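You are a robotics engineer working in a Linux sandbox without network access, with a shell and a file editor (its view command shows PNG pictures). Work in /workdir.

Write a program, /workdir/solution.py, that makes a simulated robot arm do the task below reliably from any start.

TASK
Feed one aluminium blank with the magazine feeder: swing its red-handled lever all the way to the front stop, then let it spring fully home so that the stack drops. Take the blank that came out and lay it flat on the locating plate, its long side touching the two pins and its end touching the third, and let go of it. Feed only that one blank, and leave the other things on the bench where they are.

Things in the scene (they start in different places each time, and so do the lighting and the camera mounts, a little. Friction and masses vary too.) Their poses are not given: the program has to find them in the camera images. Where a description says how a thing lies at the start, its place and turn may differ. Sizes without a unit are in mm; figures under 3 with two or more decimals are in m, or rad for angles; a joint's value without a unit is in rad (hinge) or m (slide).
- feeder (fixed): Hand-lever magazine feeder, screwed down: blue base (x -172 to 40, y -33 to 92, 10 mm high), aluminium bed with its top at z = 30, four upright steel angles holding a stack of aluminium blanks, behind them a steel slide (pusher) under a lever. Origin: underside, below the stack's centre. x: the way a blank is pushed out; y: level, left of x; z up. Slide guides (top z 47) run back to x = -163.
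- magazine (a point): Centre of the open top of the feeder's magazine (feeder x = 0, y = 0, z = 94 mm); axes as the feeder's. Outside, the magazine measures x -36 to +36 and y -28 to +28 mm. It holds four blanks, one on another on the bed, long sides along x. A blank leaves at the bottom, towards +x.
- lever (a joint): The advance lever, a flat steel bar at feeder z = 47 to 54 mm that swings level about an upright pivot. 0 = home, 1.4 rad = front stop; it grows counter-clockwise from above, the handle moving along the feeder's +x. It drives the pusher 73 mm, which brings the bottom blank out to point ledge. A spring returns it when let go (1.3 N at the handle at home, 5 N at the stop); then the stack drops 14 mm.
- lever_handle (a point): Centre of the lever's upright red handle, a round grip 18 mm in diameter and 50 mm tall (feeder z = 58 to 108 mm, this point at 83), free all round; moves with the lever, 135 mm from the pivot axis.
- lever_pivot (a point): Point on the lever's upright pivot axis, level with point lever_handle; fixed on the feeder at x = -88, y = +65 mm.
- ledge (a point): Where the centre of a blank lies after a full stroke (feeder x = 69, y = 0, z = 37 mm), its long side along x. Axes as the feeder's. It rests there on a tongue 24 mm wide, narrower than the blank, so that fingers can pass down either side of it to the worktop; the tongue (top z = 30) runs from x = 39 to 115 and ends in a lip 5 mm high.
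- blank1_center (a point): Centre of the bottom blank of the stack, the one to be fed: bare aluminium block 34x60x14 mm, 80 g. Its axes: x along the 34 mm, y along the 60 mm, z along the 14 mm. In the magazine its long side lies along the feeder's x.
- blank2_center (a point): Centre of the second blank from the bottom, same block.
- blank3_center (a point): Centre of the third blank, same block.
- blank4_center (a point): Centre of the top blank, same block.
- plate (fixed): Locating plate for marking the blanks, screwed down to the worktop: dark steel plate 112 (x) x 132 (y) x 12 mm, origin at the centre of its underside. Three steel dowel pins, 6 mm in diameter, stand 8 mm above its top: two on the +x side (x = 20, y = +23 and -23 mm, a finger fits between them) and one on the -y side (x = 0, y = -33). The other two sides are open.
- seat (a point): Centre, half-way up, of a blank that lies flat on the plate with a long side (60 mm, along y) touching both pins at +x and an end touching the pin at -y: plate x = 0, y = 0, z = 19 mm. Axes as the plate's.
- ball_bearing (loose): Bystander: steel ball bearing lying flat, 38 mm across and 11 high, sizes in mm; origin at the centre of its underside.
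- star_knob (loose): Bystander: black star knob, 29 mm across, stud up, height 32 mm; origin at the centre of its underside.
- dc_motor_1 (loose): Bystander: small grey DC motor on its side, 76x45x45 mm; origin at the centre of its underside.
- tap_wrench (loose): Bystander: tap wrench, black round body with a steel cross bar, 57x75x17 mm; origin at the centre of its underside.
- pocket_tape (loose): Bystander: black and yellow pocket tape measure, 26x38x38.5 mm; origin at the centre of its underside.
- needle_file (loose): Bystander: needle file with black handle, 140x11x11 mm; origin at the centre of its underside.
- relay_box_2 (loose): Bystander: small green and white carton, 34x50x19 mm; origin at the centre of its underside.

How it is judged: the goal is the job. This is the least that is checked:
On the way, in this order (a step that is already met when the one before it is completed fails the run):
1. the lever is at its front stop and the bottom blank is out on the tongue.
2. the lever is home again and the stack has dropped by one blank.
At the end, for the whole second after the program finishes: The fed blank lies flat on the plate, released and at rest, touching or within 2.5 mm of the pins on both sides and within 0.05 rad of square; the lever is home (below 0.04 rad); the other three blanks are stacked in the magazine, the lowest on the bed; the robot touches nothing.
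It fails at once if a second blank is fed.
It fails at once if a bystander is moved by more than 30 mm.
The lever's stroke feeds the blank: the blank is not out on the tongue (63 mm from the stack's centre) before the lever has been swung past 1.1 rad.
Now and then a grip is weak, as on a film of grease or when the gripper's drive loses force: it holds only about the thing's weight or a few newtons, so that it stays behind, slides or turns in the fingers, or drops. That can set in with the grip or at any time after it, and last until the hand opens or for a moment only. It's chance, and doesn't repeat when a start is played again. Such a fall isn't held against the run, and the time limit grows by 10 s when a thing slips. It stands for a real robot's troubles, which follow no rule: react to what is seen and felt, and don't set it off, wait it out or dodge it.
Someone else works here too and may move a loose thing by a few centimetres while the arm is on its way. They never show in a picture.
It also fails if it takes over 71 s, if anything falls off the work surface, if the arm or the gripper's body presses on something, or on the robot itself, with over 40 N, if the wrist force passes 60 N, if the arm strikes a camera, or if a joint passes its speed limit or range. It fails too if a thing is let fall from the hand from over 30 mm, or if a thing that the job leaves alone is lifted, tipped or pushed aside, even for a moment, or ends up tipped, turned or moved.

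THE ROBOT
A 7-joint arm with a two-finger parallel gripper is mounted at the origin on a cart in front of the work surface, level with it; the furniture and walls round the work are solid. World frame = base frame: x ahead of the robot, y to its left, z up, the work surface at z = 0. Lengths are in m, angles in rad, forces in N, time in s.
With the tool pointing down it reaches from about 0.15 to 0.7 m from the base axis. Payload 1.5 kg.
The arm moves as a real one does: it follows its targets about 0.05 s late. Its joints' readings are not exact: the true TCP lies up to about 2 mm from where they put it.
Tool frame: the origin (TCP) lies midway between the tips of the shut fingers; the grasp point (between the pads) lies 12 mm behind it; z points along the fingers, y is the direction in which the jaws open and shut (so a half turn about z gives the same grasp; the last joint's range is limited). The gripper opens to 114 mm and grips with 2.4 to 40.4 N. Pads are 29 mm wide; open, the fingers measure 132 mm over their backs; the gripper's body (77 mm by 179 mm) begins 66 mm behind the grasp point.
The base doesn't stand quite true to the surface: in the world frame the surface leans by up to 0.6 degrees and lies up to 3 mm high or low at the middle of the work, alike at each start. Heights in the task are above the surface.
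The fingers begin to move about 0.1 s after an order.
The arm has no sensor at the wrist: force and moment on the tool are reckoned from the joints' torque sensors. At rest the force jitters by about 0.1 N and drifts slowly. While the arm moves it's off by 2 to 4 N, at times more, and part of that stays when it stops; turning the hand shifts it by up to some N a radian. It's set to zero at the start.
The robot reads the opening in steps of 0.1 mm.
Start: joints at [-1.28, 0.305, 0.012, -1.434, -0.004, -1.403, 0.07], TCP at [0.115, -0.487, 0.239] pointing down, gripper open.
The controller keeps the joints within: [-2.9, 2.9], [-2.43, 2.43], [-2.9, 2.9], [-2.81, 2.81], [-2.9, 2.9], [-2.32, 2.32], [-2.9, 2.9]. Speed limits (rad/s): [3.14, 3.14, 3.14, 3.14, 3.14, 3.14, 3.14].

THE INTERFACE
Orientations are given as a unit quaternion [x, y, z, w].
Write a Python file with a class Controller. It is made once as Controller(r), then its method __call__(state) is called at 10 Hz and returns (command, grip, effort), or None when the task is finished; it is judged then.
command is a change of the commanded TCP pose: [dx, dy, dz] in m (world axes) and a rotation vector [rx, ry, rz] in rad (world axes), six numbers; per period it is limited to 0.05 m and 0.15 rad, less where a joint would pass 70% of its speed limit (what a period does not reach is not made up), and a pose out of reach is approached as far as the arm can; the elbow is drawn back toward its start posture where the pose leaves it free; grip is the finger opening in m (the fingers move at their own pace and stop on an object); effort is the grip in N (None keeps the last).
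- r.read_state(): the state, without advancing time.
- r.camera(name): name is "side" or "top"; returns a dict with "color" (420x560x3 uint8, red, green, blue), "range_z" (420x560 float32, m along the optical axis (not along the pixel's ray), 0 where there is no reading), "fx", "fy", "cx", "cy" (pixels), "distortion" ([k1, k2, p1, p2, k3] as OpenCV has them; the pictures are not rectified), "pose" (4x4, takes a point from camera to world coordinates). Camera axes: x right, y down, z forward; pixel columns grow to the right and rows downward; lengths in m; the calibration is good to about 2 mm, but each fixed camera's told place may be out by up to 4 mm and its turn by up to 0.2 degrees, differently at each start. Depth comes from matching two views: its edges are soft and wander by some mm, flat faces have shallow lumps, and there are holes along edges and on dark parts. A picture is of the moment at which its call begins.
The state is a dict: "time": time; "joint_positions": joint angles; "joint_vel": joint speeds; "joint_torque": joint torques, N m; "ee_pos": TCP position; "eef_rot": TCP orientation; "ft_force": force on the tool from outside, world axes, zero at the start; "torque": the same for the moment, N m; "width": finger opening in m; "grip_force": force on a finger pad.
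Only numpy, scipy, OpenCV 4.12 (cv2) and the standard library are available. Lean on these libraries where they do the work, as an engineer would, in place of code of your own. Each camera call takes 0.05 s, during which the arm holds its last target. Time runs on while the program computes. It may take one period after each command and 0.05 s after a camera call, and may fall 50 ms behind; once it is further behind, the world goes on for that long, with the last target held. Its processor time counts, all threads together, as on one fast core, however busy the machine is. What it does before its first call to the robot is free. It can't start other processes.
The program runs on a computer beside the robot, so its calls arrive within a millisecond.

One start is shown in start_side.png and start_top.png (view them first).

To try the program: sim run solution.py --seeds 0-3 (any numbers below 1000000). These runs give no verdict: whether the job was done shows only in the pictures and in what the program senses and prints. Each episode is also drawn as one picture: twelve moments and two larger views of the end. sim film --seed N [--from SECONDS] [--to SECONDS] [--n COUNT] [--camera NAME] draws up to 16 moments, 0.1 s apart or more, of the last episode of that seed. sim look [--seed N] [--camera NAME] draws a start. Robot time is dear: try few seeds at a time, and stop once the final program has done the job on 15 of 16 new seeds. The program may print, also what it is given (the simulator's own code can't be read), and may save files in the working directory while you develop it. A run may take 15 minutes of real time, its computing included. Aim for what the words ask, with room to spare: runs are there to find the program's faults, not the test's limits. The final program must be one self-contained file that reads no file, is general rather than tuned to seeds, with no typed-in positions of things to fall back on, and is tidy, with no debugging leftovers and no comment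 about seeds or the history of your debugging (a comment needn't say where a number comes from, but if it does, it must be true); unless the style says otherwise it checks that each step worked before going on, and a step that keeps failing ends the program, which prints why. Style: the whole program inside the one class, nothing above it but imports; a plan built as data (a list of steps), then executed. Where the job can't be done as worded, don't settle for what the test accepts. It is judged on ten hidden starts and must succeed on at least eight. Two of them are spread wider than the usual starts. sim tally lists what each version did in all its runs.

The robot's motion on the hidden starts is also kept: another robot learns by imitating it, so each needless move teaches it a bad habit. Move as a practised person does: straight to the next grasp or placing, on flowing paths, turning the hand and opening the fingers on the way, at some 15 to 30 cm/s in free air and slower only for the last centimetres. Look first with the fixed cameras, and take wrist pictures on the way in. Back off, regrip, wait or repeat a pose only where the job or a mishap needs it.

View /workdir/start_side.png

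View /workdir/start_top.png

```bash
cd /workdir; ls -la; sim --help; sim run --help; sim look --help; sim film --help; nproc; python3 -c "import cv2,scipy,numpy;print(cv2.__version__,scipy.__version__,numpy.__version__)"; python3 -c "import matplotlib"
```

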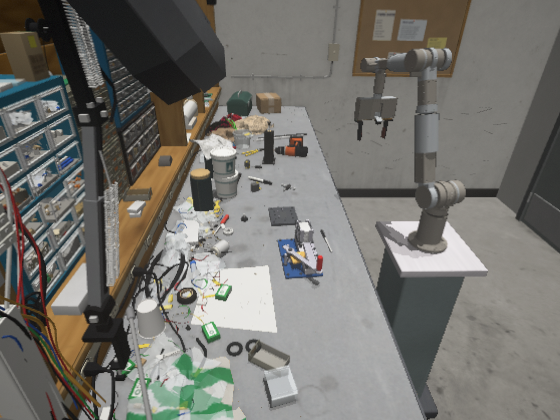

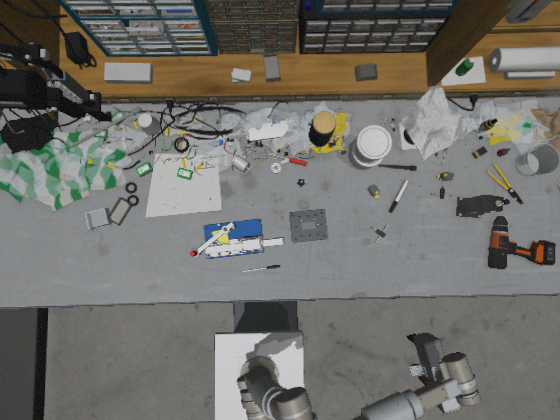

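```text
total 724
drwxr-xr-x  3 agent agent   4096 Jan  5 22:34 .
drwxr-xr-x 23 root  root    4096 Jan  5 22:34 ..
drwxr-xr-x  2 agent agent   4096 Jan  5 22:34 pics
-rw-r--r--  1 agent agent 346570 Jan  1  1970 start_side.png
-rw-r--r--  1 agent agent 380795 Jan  1  1970 start_top.png
usage: sim [-h] {run,look,film,tally} ...

positional arguments:
  {run,look,film,tally}

options:
  -h, --help            show this help message and exit
usage: sim run [-h] [--seeds SEEDS] [--film] program

positional arguments:
  program

options:
  -h, --help     show this help message and exit
  --seeds SEEDS
  --film
usage: sim look [-h] [--seed SEED] [--camera CAMERA]

options:
  -h, --help       show this help message and exit
  --seed SEED
  --camera CAMERA
usage: sim film [-h] [--seed SEED] [--from START] [--to STOP] [--n N]
                [--camera CAMERA]

options:
  -h, --help       show this help message and exit
  --seed SEED
  --from START
  --to STOP
  --n N
  --camera CAMERA
4
4.12.0 1.16.1 2.3.5
Traceback (most recent call last):
  File "<string>", line 1, in <module>
    import matplotlib
ModuleNotFoundError: No module named 'matplotlib'
```

```bash
cd /workdir; mkdir -p data; cat > cap.py <<'E'
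import numpy as np, pickle, os, time
class Controller:
    def __init__(s,r): s.r=r
    def __call__(s,st):
        d={'state':st,'top':[s.r.camera('top') for i in range(3)],'side':[s.r.camera('side') for i in range(3)]}
        p=d['top'][0]['pose']
        name='data/c_%d.pkl'%(abs(p[0,3])*1e7)
        pickle.dump(d,open(name,'wb')); print(name)
        return None
E
sim run cap.py --seeds 0-7; ls data pics
```

```text
seed 0: ran (1.6 s)
  peaks (forces smoothed over 0.04 s; joint_speed as a share of its limit): {'wrist_N': 0.16, 'joint_speed': 0.0}
  printed:
    data/c_4810377.pkl
seed 1: ran (1.6 s)
  peaks (forces smoothed over 0.04 s; joint_speed as a share of its limit): {'wrist_N': 0.16, 'joint_speed': 0.0}
  printed:
    data/c_4832760.pkl
seed 2: ran (1.6 s)
  peaks (forces smoothed over 0.04 s; joint_speed as a share of its limit): {'wrist_N': 0.16, 'joint_speed': 0.0}
  printed:
    data/c_4678997.pkl
seed 3: ran (1.6 s)
  peaks (forces smoothed over 0.04 s; joint_speed as a share of its limit): {'wrist_N': 0.16, 'joint_speed': 0.0}
  printed:
    data/c_4833643.pkl
seed 4: ran (1.6 s)
  peaks (forces smoothed over 0.04 s; joint_speed as a share of its limit): {'wrist_N': 0.16, 'joint_speed': 0.0}
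  printed:
    data/c_4850460.pkl
seed 5: ran (1.6 s)
  peaks (forces smoothed over 0.04 s; joint_speed as a share of its limit): {'wrist_N': 0.16, 'joint_speed': 0.0}
  printed:
    data/c_4589529.pkl
seed 6: ran (1.6 s)
  peaks (forces smoothed over 0.04 s; joint_speed as a share of its limit): {'wrist_N': 0.16, 'joint_speed': 0.0}
  printed:
    data/c_4676151.pkl
seed 7: ran (1.6 s)
  peaks (forces smoothed over 0.04 s; joint_speed as a share of its limit): {'wrist_N': 0.16, 'joint_speed': 0.0}
  printed:
    data/c_4850838.pkl
8 run
data:
c_4589529.pkl
c_4676151.pkl
c_4678997.pkl
c_4810377.pkl
c_4832760.pkl
c_4833643.pkl
c_4850460.pkl
c_4850838.pkl

pics:
```

```bash
cd /workdir; i=0; for n in 4810377 4832760 4678997 4833643 4850460 4589529 4676151 4850838; do mv data/c_$n.pkl data/s$i.pkl; i=$((i+1)); done
cat > v.py <<'E'
import pickle,numpy as np,cv2
np.set_printoptions(precision=4,suppress=True)
T=[];S=[]
for i in range(8):
    d=pickle.load(open(f'data/s{i}.pkl','rb'))
    if i<2:
        print(d['state'])
        for c in('top','side'): print({k:v for k,v in d[c][0].items() if k not in('color','range_z')})
    T.append(cv2.resize(d['top'][0]['color'][140:310,140:400,::-1],None,fx=3,fy=3,interpolation=cv2.INTER_CUBIC))
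    S.append(cv2.resize(d['side'][0]['color'][160:330,200:370,::-1],None,fx=3,fy=3,interpolation=cv2.INTER_CUBIC))
cv2.imwrite('a.png',np.vstack([np.hstack(T[i:i+2]) for i in range(0,8,2)]))
cv2.imwrite('b.png',np.vstack([np.hstack(S[i:i+4]) for i in range(0,8,4)]))
E
python3 v.py
```

View /workdir/a.png

View /workdir/b.png

```text
{'time': 0.0, 'joint_positions': array([-1.28  ,  0.3095,  0.0146, -1.4339,  0.0011, -1.4   ,  0.0671]), 'joint_vel': array([-0.0067, -0.0014,  0.0006,  0.0009,  0.0105,  0.002 ,  0.0037]), 'joint_torque': array([  0.0134, -15.4208,  -0.6304,  10.5825,  -0.4225,  -0.0053,
         0.0207]), 'ee_pos': array([ 0.1185, -0.4868,  0.2359]), 'eef_rot': array([ 0.7859, -0.6184,  0.0008, -0.0028]), 'ft_force': array([0., 0., 0.]), 'torque': array([-0.004 , -0.0026, -0.006 ]), 'grip_force': 0.0, 'width': 0.11424}
{'fx': 397.58662403253885, 'fy': 397.58662403253885, 'cx': 283.873755661439, 'cy': 208.4155787499644, 'distortion': array([0.0239, 0.    , 0.    , 0.    , 0.    ]), 'pose': array([[ 0.0041, -0.9973,  0.0731,  0.481 ],
       [-1.    , -0.0042, -0.0006, -0.0675],
       [ 0.0009, -0.0731, -0.9973,  1.4834],
       [ 0.    ,  0.    ,  0.    ,  1.    ]])}
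{'fx': 353.2088984386021, 'fy': 353.2088984386021, 'cx': 278.6101532620583, 'cy': 210.90187346894436, 'distortion': array([0.0101, 0.    , 0.    , 0.    , 0.    ]), 'pose': array([[-0.9999,  0.0145, -0.0072,  0.5755],
       [ 0.0136,  0.5053, -0.8628,  1.0774],
       [-0.0088, -0.8628, -0.5054,  0.7735],
       [ 0.    ,  0.    ,  0.    ,  1.    ]])}
{'time': 0.0, 'joint_positions': array([-1.28  ,  0.3095,  0.0146, -1.4339,  0.0011, -1.4   ,  0.0671]), 'joint_vel': array([-0.0066, -0.001 ,  0.0029,  0.002 ,  0.0107,  0.0011,  0.004 ]), 'joint_torque': array([  0.0164, -15.3985,  -0.6197,  10.609 ,  -0.4027,   0.0032,
         0.0203]), 'ee_pos': array([ 0.1185, -0.4869,  0.2359]), 'eef_rot': array([ 0.7859, -0.6184,  0.0008, -0.0028]), 'ft_force': array([0., 0., 0.]), 'torque': array([ 0.006 , -0.0137,  0.004 ]), 'grip_force': 0.0, 'width': 0.11424}
{'fx': 397.58662403253885, 'fy': 397.58662403253885, 'cx': 283.873755661439, 'cy': 208.4155787499644, 'distortion': array([0.0239, 0.    , 0.    , 0.    , 0.    ]), 'pose': array([[-0.0193, -0.9986,  0.0499,  0.4833],
       [-0.9998,  0.019 , -0.0064, -0.0789],
       [ 0.0055, -0.05  , -0.9987,  1.4804],
       [ 0.    ,  0.    ,  0.    ,  1.    ]])}
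{'fx': 353.2088984386021, 'fy': 353.2088984386021, 'cx': 278.6101532620583, 'cy': 210.90187346894436, 'distortion': array([0.0101, 0.    , 0.    , 0.    , 0.    ]), 'pose': array([[-0.9996,  0.0178, -0.0219,  0.5931],
       [ 0.0279,  0.5198, -0.8538,  1.0826],
       [-0.0038, -0.8541, -0.5201,  0.7964],
       [ 0.    ,  0.    ,  0.    ,  1.    ]])}
```

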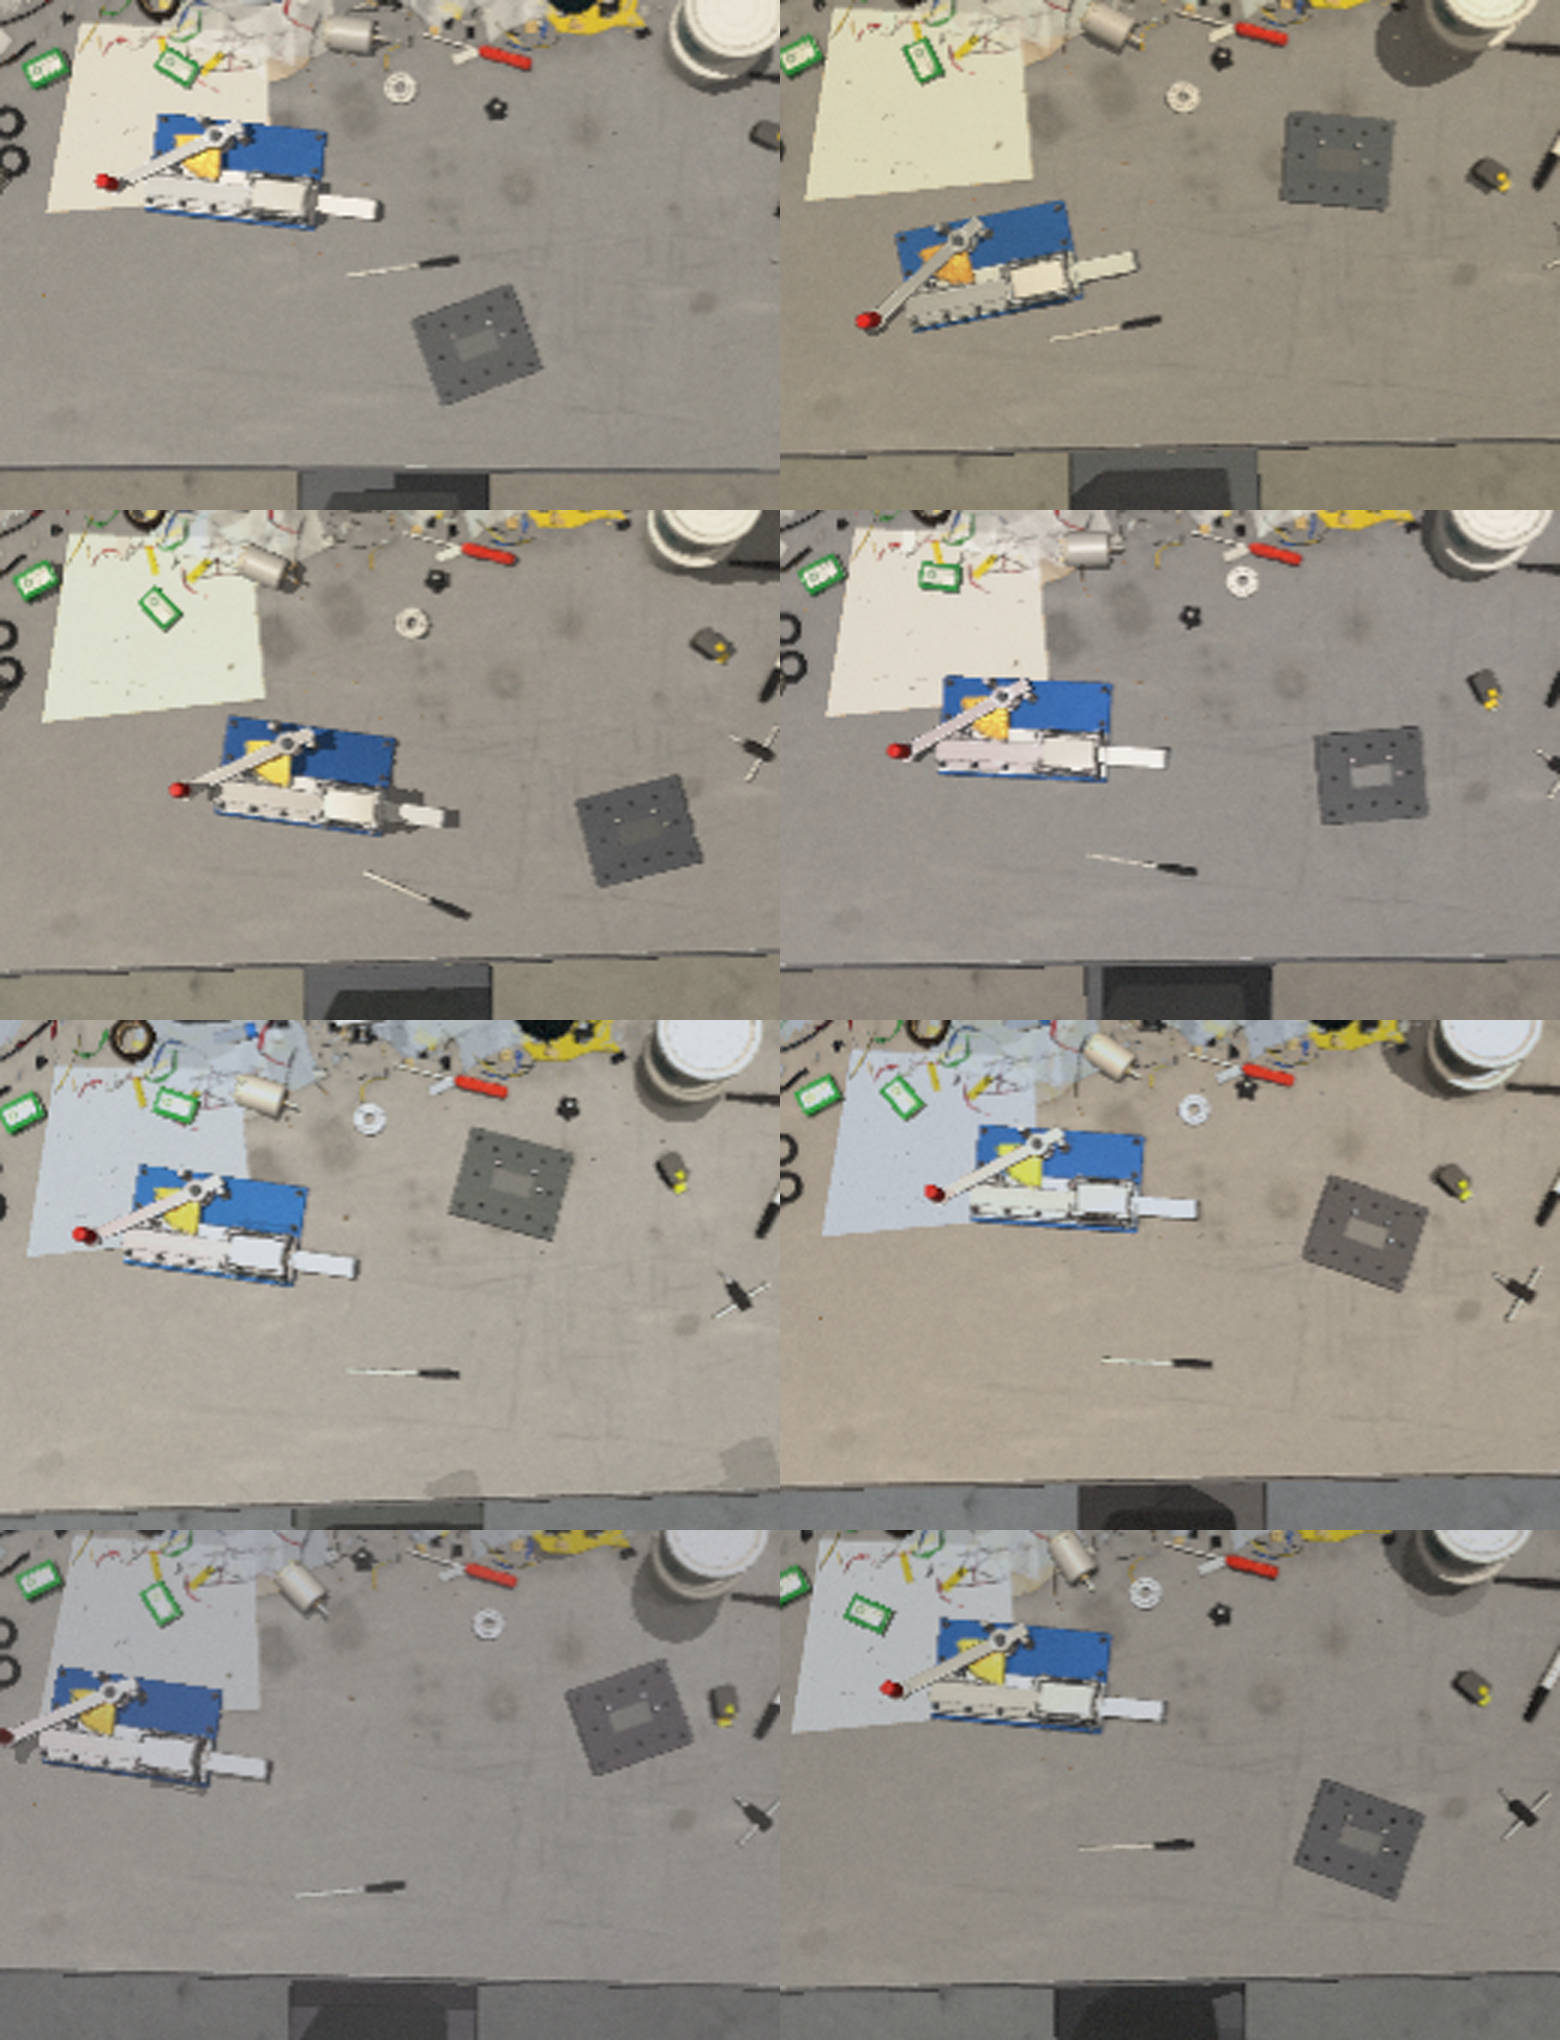

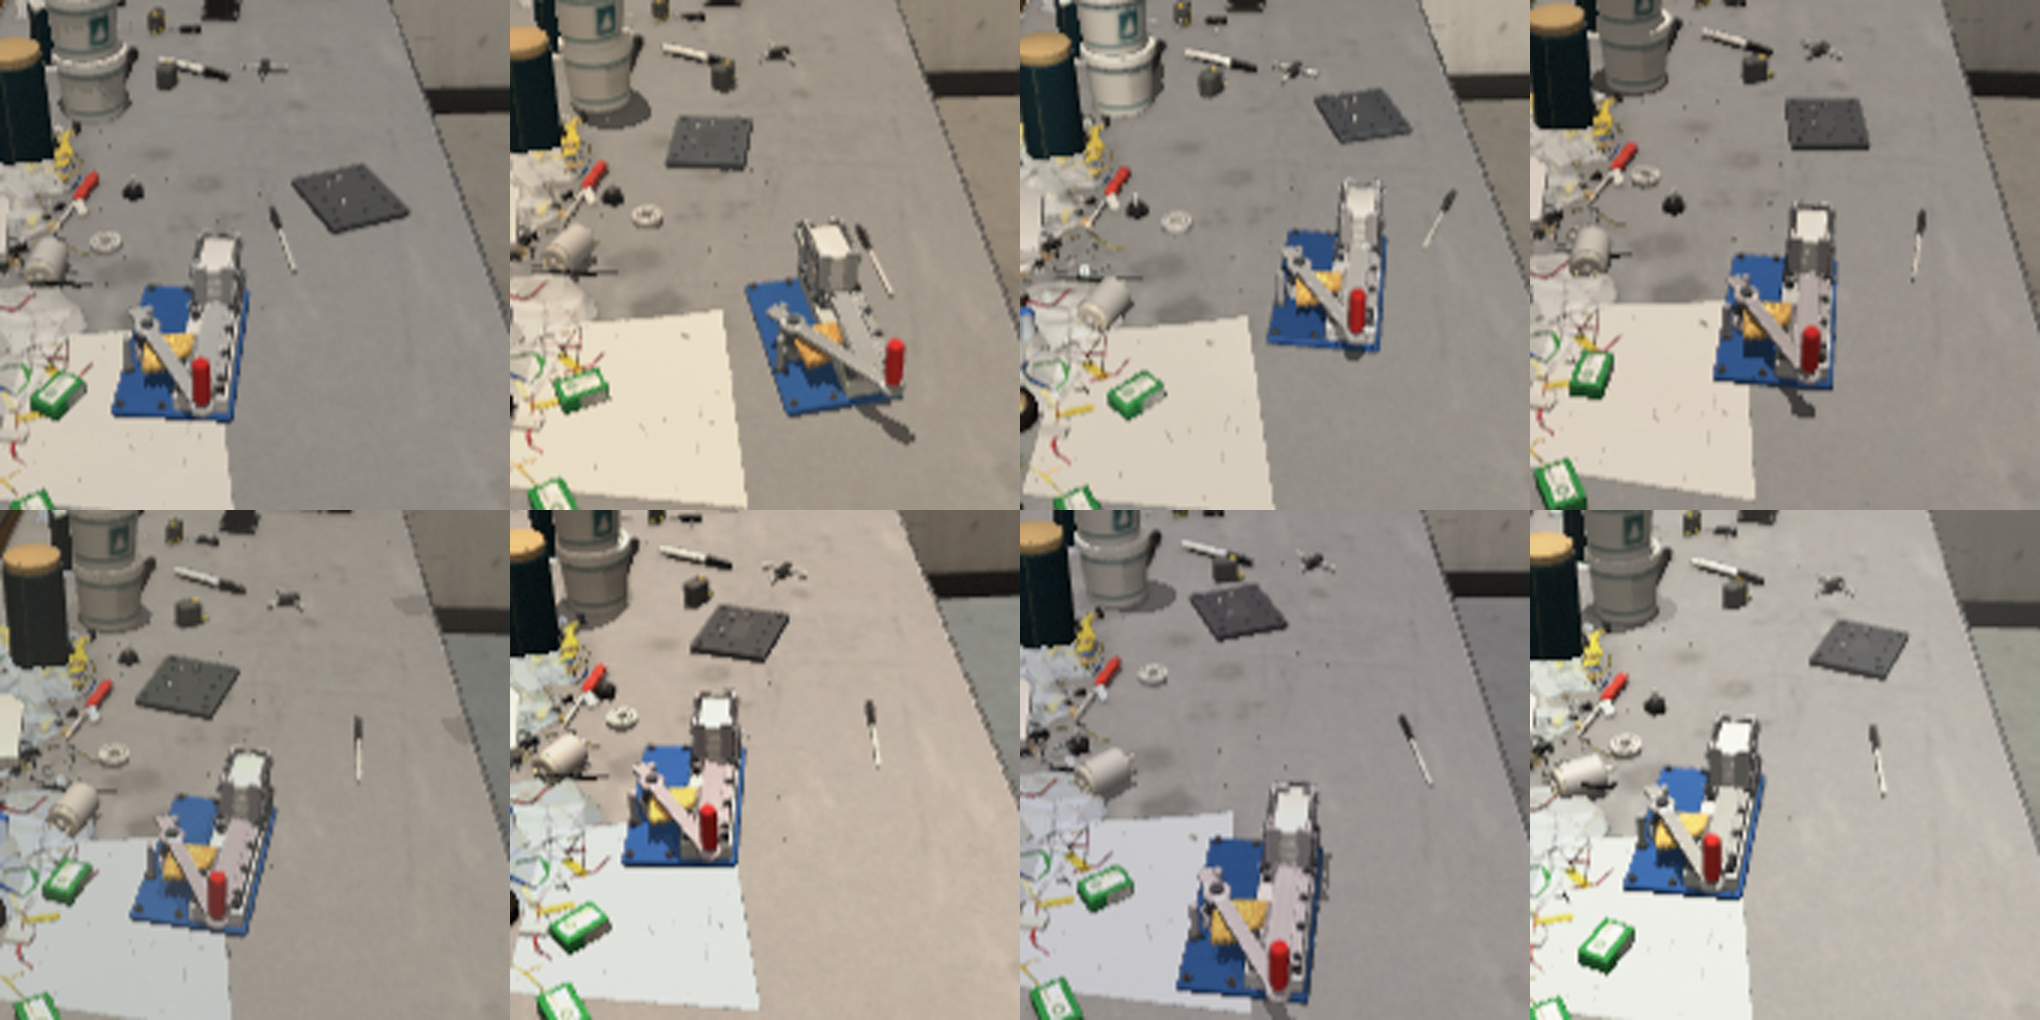

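```bash
cd /workdir; cat > u.py <<'E'
import pickle,numpy as np,cv2
np.set_printoptions(precision=4,suppress=True,linewidth=160)
def load(i): return pickle.load(open(f'data/s{i}.pkl','rb'))
def K(c): return np.array([[c['fx'],0,c['cx']],[0,c['fy'],c['cy']],[0,0,1]])
def cloud(c):
    v,u=np.mgrid[:420,:560]
    n=cv2.undistortPoints(np.stack([u,v],-1).reshape(-1,1,2).astype(np.float32),K(c),c['distortion']).reshape(420,560,2)
    z=c['range_z'];P=np.dstack([n*z[...,None],z])
    return P@c['pose'][:3,:3].T+c['pose'][:3,3]
def proj(c,P):
    Q=(P-c['pose'][:3,3])@c['pose'][:3,:3]
    n=Q[...,:2]/Q[...,2:];n=n*(1+c['distortion'][0]*(n**2).sum(-1,keepdims=True))
    return (n*[c['fx'],c['fy']]+[c['cx'],c['cy']]).astype(np.float32)
E
cat > v.py <<'E'
from u import *
rows=[]
for i in range(8):
    d=load(i);r=[]
    for cam,sl in(('top',np.s_[140:310,140:400]),('side',np.s_[160:330,200:370])):
        c=d[cam][0];P=cloud(c)
        m=(c['range_z']>0)&(abs(P[...,2])<.02)&(P[...,0]>.27)&(P[...,0]<.7)&(abs(P[...,1])<.5)
        Q=P[m]
        for t in(.01,.005,.003,.003):
            A=np.c_[Q[:,0]-.45,Q[:,1],np.ones(len(Q))];k=np.linalg.lstsq(A,Q[:,2],rcond=None)[0];e=Q[:,2]-A@k;Q=Q[abs(e)<t]
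        dd=(d[cam][1]['range_z']-c['range_z'])[m&(d[cam][1]['range_z']>0)]
        print(i,cam,k,e.std().round(4),len(Q)/m.sum(),'frame diff',dd.std(),(d[cam][1]['color'].astype(float)-c['color'])[m].std())
        h=P[...,2]-(k[0]*(P[...,0]-.45)+k[1]*P[...,1]+k[2])
        im=cv2.applyColorMap(np.clip((h+.01)/.06*255,0,255).astype(np.uint8),cv2.COLORMAP_TURBO);im[c['range_z']==0]=0
        r.append(cv2.resize(im[sl],None,fx=3,fy=3,interpolation=0))
    rows.append(np.hstack(r))
cv2.imwrite('a.png',np.vstack(rows[:3]))
E
python3 v.py; sim look --seed 0; sim look --seed 0 --camera foo
```

View /workdir/a.png

```text
0 top [-0.0018  0.0012  0.0097] 0.0017 0.5585283111251006 frame diff 0.004859787 2.054056843604624
0 side [-0.0045 -0.0007 -0.0064] 0.0015 0.7300767554249976 frame diff 0.004305564 0.8072269499754785
1 top [-0.0016  0.0026  0.0028] 0.0017 0.5312859754858806 frame diff 0.004866913 2.0652211521257957
1 side [-0.0007 -0.0044  0.0027] 0.0016 0.7163870713828897 frame diff 0.004378898 0.7874402527383513
2 top [-0.0033  0.0021  0.0081] 0.0017 0.5306434411660149 frame diff 0.0049676984 2.0449186076773835
2 side [ 0.0034  0.0012 -0.0042] 0.0016 0.7283500455788514 frame diff 0.0046006106 0.7995311638753745
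3 top [-0.0024 -0.002  -0.0015] 0.0017 0.5127536836252432 frame diff 0.005085807 2.048441549667792
3 side [-0.001  -0.0051  0.0053] 0.0016 0.7302703996171332 frame diff 0.0043294337 0.797435384399401
4 top [-0.0034  0.0016 -0.0058] 0.0017 0.5275306081487924 frame diff 0.004905943 2.0007618444322772
4 side [-0.0027 -0.0017  0.0006] 0.0016 0.7179549427073219 frame diff 0.0044391328 0.7954081048292421
5 top [-0.0006  0.0015 -0.0052] 0.0017 0.5114892430001046 frame diff 0.004984271 2.029313488384064
5 side [-0.0005 -0.0008  0.0033] 0.0016 0.7412255466052935 frame diff 0.0043564797 0.7632279703882621
6 top [ 0.0007 -0.0004 -0.0034] 0.0017 0.5150641589031464 frame diff 0.0050870385 2.0786454199051856
6 side [ 0.0034 -0.0028  0.0028] 0.0016 0.7099109676156932 frame diff 0.0044464306 0.8009895415875987
7 top [0.0029 0.0023 0.0032] 0.0017 0.5325193707443062 frame diff 0.004834797 2.100613707093823
7 side [-0.0031 -0.0045  0.0015] 0.0015 0.7344243079974754 frame diff 0.0041009774 0.7570631337817855
picture: /workdir/pics/look_1.png
refused: cameras: side, top
```

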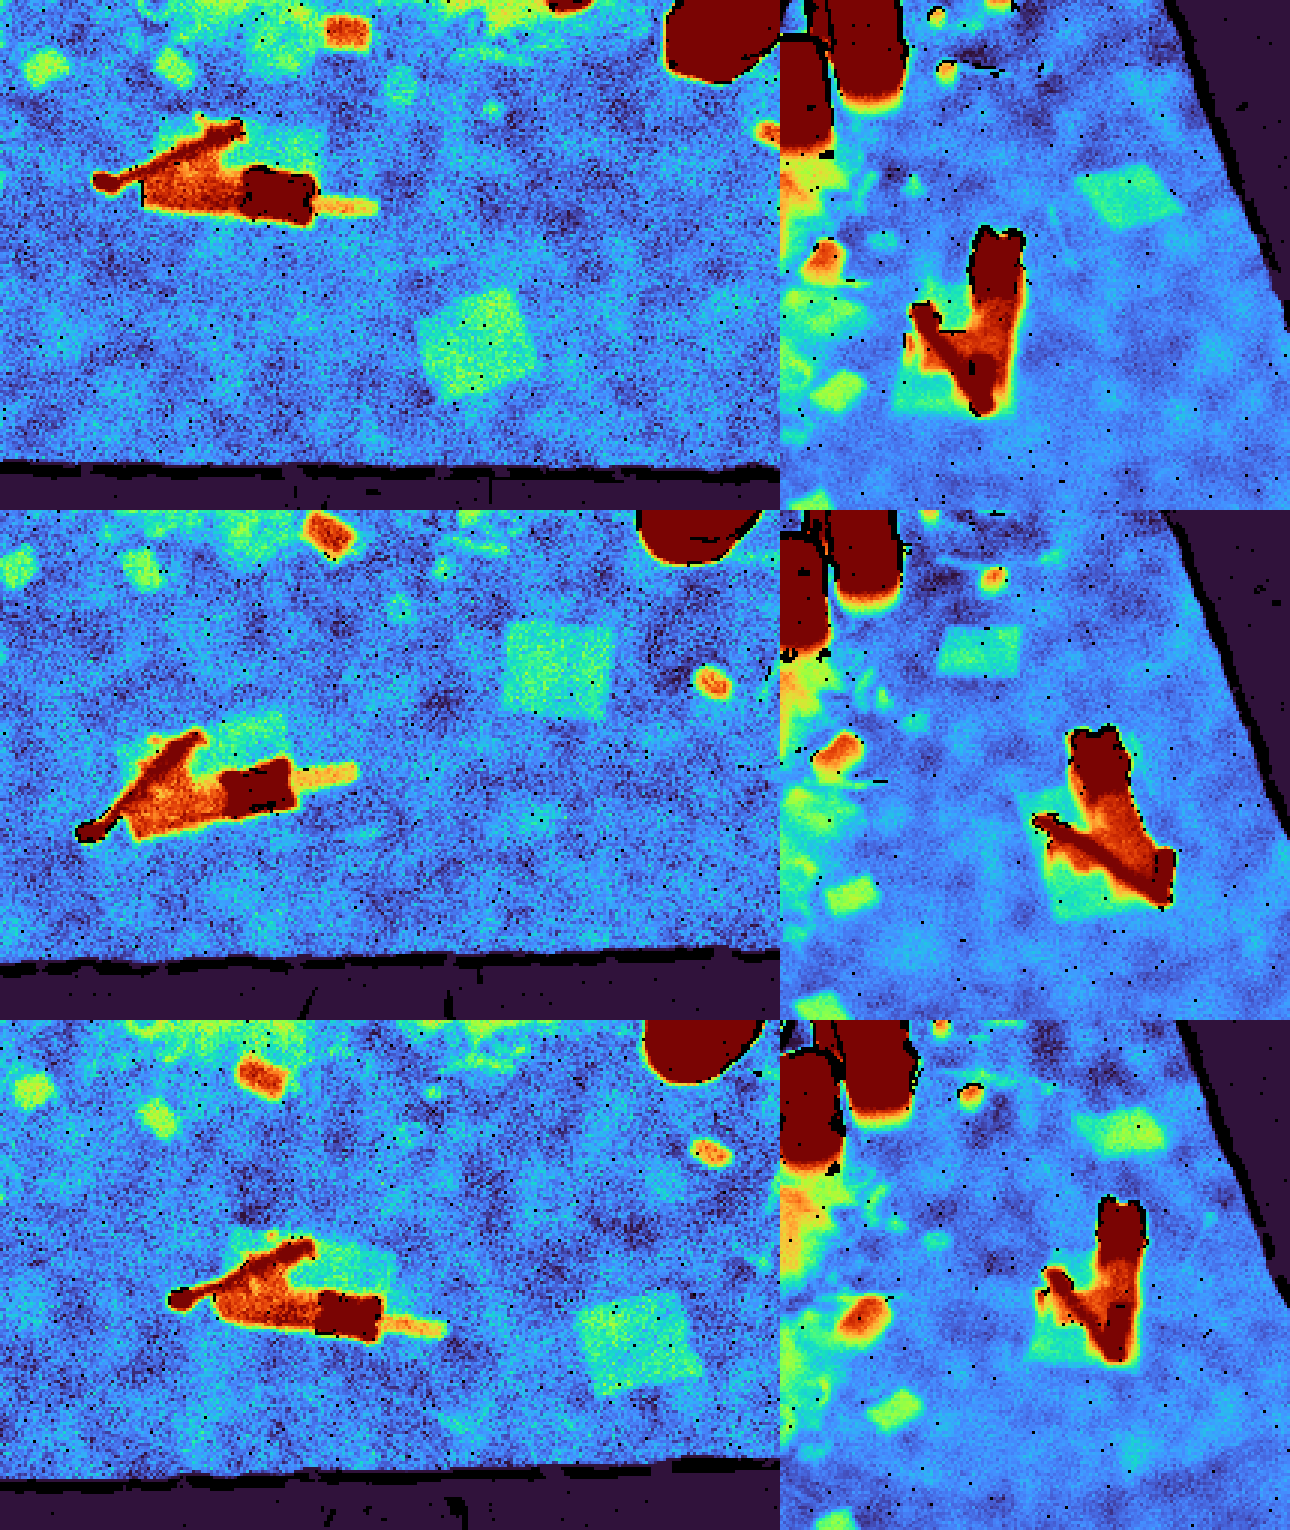

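```bash
cd /workdir; cat > p.py <<'E'
from u import *
import time
from scipy.optimize import least_squares
from scipy.ndimage import map_coordinates, gaussian_filter1d
CELL=.004; X0,Y0=.1,-.72; NX,NY=175,360
def rot(a): return np.array([[np.cos(a),-np.sin(a)],[np.sin(a),np.cos(a)]])
def hmap(c):
    P=cloud(c);ok=c['range_z']>0
    m=ok&(abs(P[...,2])<.025)&(np.hypot(P[...,0],P[...,1])<.7)&(P[...,0]>.2)
    Q=P[m][::5]
    for t in(.01,.007,.006):
        A=np.c_[Q[:,:2],np.ones(len(Q))];k=np.linalg.lstsq(A,Q[:,2],rcond=None)[0];Q=Q[abs(Q[:,2]-A@k)<t]
    P=P[ok];e=c['pose'][:3,3]
    P=e+(P-e)*(e[2]/(e[2]-P[:,:2]@k[:2]-k[2]))[:,None]
    ij=np.rint((P[:,:2]-[X0,Y0])/CELL).astype(int);m=(ij>=0).all(1)&(ij<[NX,NY]).all(1)
    H=np.full((NX,NY),-1,np.float32);np.maximum.at(H,tuple(ij[m].T),np.clip(P[m,2],-.02,.3))
    from scipy.ndimage import distance_transform_edt
    return H[tuple(distance_transform_edt(H<-.5,return_distances=False,return_indices=True))]
def match(H,boxes,angles,cap):
    H=np.clip(H,-.01,cap)
    R=int(max(np.hypot(max(abs(b[0]),abs(b[1])),max(abs(b[2]),abs(b[3]))) for b in boxes)/1000/CELL)+1
    Hp=cv2.copyMakeBorder(H,R,R,R,R,cv2.BORDER_CONSTANT,value=0)
    g=np.moveaxis(np.mgrid[-R:R+1,-R:R+1],0,-1)*CELL*1000
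    best=[]
    for a in angles:
        l=g@rot(a);T=np.zeros(g.shape[:2],np.float32);M=T.copy()
        for x0,x1,y0,y1,z in boxes:
            m=(l[...,0]>=x0)&(l[...,0]<=x1)&(l[...,1]>=y0)&(l[...,1]<=y1);T[m]=min(z/1000,cap);M[m]=1
        r=cv2.matchTemplate(Hp,T,cv2.TM_SQDIFF,mask=M)/M.sum()
        v,_,loc,_=cv2.minMaxLoc(r);best.append((v**.5,X0+loc[1]*CELL,Y0+loc[0]*CELL,a))
    return np.array(min(best))
FE=[(-180,125,-45,100,0),(-172,40,-33,92,10),(39,115,-12,12,30),(-163,-36,-26,26,45),(-36,36,-28,28,88),(-135,-80,20,75,45)]
PL=[(-68,68,-78,78,0),(-56,56,-66,66,12)]
def ortho(c,pose,xr,yr,z,s=.4):
    x,y=np.meshgrid(np.arange(xr[0],xr[1],s),np.arange(yr[1],yr[0],-s))
    w=np.dstack([x,y])/1000@rot(pose[2]).T+pose[:2]
    uv=proj(c,np.dstack([w,np.full(x.shape,z/1000)]))
    return cv2.remap(c['color'][...,::-1].copy(),uv,None,cv2.INTER_CUBIC)
def edges(c,img,pose,E):
    pose=np.array(pose)
    for reach in(12,7):
        pts=[];ns=[];zs=[]
        eye=(c['pose'][:2,3]-pose[:2])@rot(pose[2])*1000
        for a,b,z0,z1 in E:
            a=np.array(a,float);b=np.array(b,float);L=np.linalg.norm(b-a);n=np.array([b[1]-a[1],a[0]-b[0]])/L
            p=np.linspace(a,b,int(L/2));pts.append(p);ns.append(np.tile(n,(len(p),1)));zs.append(np.full(len(p),z0 if (eye-a)@n>0 else z1))
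        p,n,z=map(np.concatenate,(pts,ns,zs));t=np.arange(-reach,reach+.01,.25)
        w=(p[:,None]+n[:,None]*t[:,None])/1000@rot(pose[2]).T+pose[:2]
        uv=proj(c,np.dstack([w,np.broadcast_to(z[:,None]/1000,w.shape[:2])]))
        g=-gaussian_filter1d(cv2.remap(img,uv,None,cv2.INTER_LINEAR),8,axis=1,order=1,mode='nearest')
        k=g.argmax(1);hit=w[np.arange(len(k)),k]
        f=lambda q:(((hit-q[:2])@rot(q[2])*1000-p)*n).sum(1)
        s=least_squares(f,pose,loss='cauchy',f_scale=1.5,x_scale=[.001,.001,.01]);pose=s.x
    return pose,np.array([np.median(r) for r in np.split(s.fun,np.cumsum([len(x) for x in pts])[:-1])]),np.mean(abs(s.fun)<2.5)
PE=[((56,-60),(56,60),0,12),((50,66),(-50,66),0,12),((-56,60),(-56,-60),0,12),((-50,-66),(50,-66),0,12)]
FEE=[((40,38),(40,86),0,10),((34,92),(-55,92),0,10),((-125,92),(-166,92),0,10),((-172,86),(-172,35),0,10),((-160,-33),(34,-33),0,10)]
def blue(c):
    f=c['color'].astype(np.float32);return (f[...,2]-f[...,0])/(f.sum(2)+30)
def dark(c): return -c['color'].astype(np.float32).mean(2)
if __name__=='__main__':
    A=[];B=[];out={}
    for i in range(8):
        d=load(i);c=d['top'][0];s=d['side'][0];t=time.process_time();H=hmap(c)
        f=match(H,FE,np.radians(np.arange(0,360,6)),.09);p=match(H,PL,np.radians(np.arange(-90,90,6)),.03)
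        print(i,f,p,time.process_time()-t)
        ft=edges(c,blue(c),f[1:],FEE);fs=edges(s,blue(s),ft[0],FEE);pt=edges(c,dark(c),p[1:],PE);ps=edges(s,dark(s),pt[0],PE)
        print('  F',*ft,'\n   ',(fs[0]-ft[0])*1000,*fs[1:]);print('  P',*pt,'\n   ',(ps[0]-pt[0])*1000,*ps[1:])
        A.append(ortho(c,pt[0],(-75,75),(-85,85),12));B.append(ortho(c,ft[0],(-230,130),(-60,110),40,.3));out[i]=(ft[0],fs[0],pt[0],ps[0])
    pickle.dump(out,open('data/fit.pkl','wb'))
    A.append(np.mean(A,0).astype(np.uint8))
    cv2.imwrite('a.png',cv2.convertScaleAbs(np.vstack([np.hstack(A[i:i+3]) for i in(0,3,6)]),alpha=1.6))
    cv2.imwrite('b.png',np.vstack([np.mean(B,0).astype(np.uint8),B[2]]))
E
python3 p.py
```

View /workdir/a.png

View /workdir/b.png

```text
0 [0.0151 0.596  0.112  4.6077] [ 0.0045  0.42   -0.124   0.3142] 0.6180042889999999
  F [0.5952 0.1136 4.6014] [-1.0802 -0.2616 -0.7496 -1.2952 -0.2408] 0.9809523809523809 
    [-3.7844 12.8727  2.6223] [-0.241  -1.143  -2.3199 -8.5054 -0.2692] 0.7428571428571429
  P [ 0.4196 -0.1229  0.3564] [0.9215 0.7141 0.9346 0.88  ] 0.9818181818181818 
    [-1.9416  7.7406  8.5792] [-1.3596 -1.54   -1.1359 -3.42  ] 0.7772727272727272
1 [0.0125 0.472  0.12   4.9218] [ 0.0041  0.612  -0.244  -0.1047] 0.5724225700000001
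  F [0.4712 0.1183 4.8919] [-0.9207 -0.2714 -0.2941 -1.077  -0.2245] 1.0 
    [-0.5913 -4.1911 -4.9934] [-1.5815  0.8321  0.1108 -4.9179  4.4025] 0.42857142857142855
  P [ 0.6109 -0.2426 -0.114 ] [1.2686 1.4739 1.0691 1.2554] 0.9590909090909091 
    [ 1.6153 -8.1351 -0.8261] [ 0.3992 -1.666   0.753  -1.1882] 0.85
2 [0.0137 0.464  0.024  4.5029] [ 0.0044  0.42   -0.332   0.2094] 0.61435189
  F [0.4624 0.0218 4.5467] [-0.3911  0.0287  0.1905 -0.6101  0.0162] 1.0 
    [2.615  4.9961 3.9751] [-7.5124 -1.1358 -1.1954 -0.7336 -0.4432] 0.8380952380952381
  P [ 0.4219 -0.3331  0.2193] [0.7714 1.0624 0.7479 1.9781] 0.9181818181818182 
    [ 5.7041 13.4793  3.0453] [-1.0004 -0.5966 -1.3399 -0.9014] 0.8772727272727273
3 [0.0131 0.524  0.092  4.6077] [ 0.0041  0.492  -0.276   0.1047] 0.5913713199999999
  F [0.5229 0.0921 4.6528] [-1.1778 -0.278  -1.0009 -2.6954 -0.2442] 0.9380952380952381 
    [ 0.0199 -2.7652  2.3554] [-3.3943 -0.0383 -0.4504 -1.4603 -0.0307] 0.8666666666666667
  P [ 0.4924 -0.2761  0.0713] [1.7305 0.81   1.2958 1.0366] 0.9318181818181818 
    [-0.4992 -4.5235  0.8385] [ 1.2482 -1.5053  0.7024 -1.3566] 0.9545454545454546
4 [0.0129 0.564  0.12   4.5029] [ 0.0046  0.644  -0.192  -0.3142] 0.5853971100000006
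  F [0.5646 0.1167 4.5404] [-1.1676 -0.5144 -1.0923 -2.4539 -0.2624] 0.9523809523809523 
    [ 5.7074 -2.8767  6.2965] [-4.7771 -2.0948 -2.8341 -0.6894 -0.2845] 0.7047619047619048
  P [ 0.6457 -0.1902 -0.297 ] [0.5285 0.5353 0.7123 0.714 ] 1.0 
    [ 6.8323  3.6407 10.3232] [-1.1302 -1.3579 -0.9633 -2.8746] 0.7818181818181819
5 [0.0123 0.608  0.048  4.6077] [ 0.0043  0.568  -0.272  -0.4189] 0.5777405
  F [0.6092 0.0481 4.623 ] [-1.0471 -0.7707 -1.2367 -2.2054 -0.5021] 0.9428571428571428 
    [ 1.0053 -2.7886  6.3189] [-4.0665 -1.0705 -1.4278 -0.6609 -0.4144] 0.7857142857142857
  P [ 0.5677 -0.275  -0.3551] [0.5753 0.8518 0.6862 1.0014] 1.0 
    [ 1.7482 -0.5123  3.9116] [-0.519  -2.0369 -0.7727 -2.1897] 0.8181818181818182
6 [0.0137 0.536  0.224  4.6077] [ 0.0044  0.6    -0.336   0.3142] 0.58895974
  F [0.5351 0.2269 4.588 ] [-1.3942 -0.1445 -0.6021 -1.4758 -0.2039] 0.9714285714285714 
    [-0.4413  0.6824 -3.4949] [-4.5619 -1.3624 -1.2247 -0.4444 -0.3662] 0.8476190476190476
  P [ 0.5985 -0.3365  0.3582] [1.2682 0.7223 1.3209 0.8003] 0.9772727272727273 
    [-1.8164  5.2161 -0.5193] [-0.5387 -2.2064 -0.8823 -2.4063] 0.759090909090909
7 [0.013  0.608  0.068  4.6077] [ 0.0041  0.436  -0.28   -0.4189] 0.5860561999999998
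  F [0.6078 0.0676 4.6037] [-0.9548 -0.4754 -0.8806 -1.7904 -0.2757] 0.9761904761904762 
    [-1.1796 -2.6606  0.0104] [-4.1014 -1.1631 -2.5064 -0.8983 -0.4639] 0.7952380952380952
  P [ 0.4361 -0.2827 -0.363 ] [1.0468 0.6654 1.0459 0.7185] 1.0 
    [-2.273  -2.0205 -2.6369] [-0.3777 -1.5827 -0.4683 -1.9954] 0.8454545454545455
```

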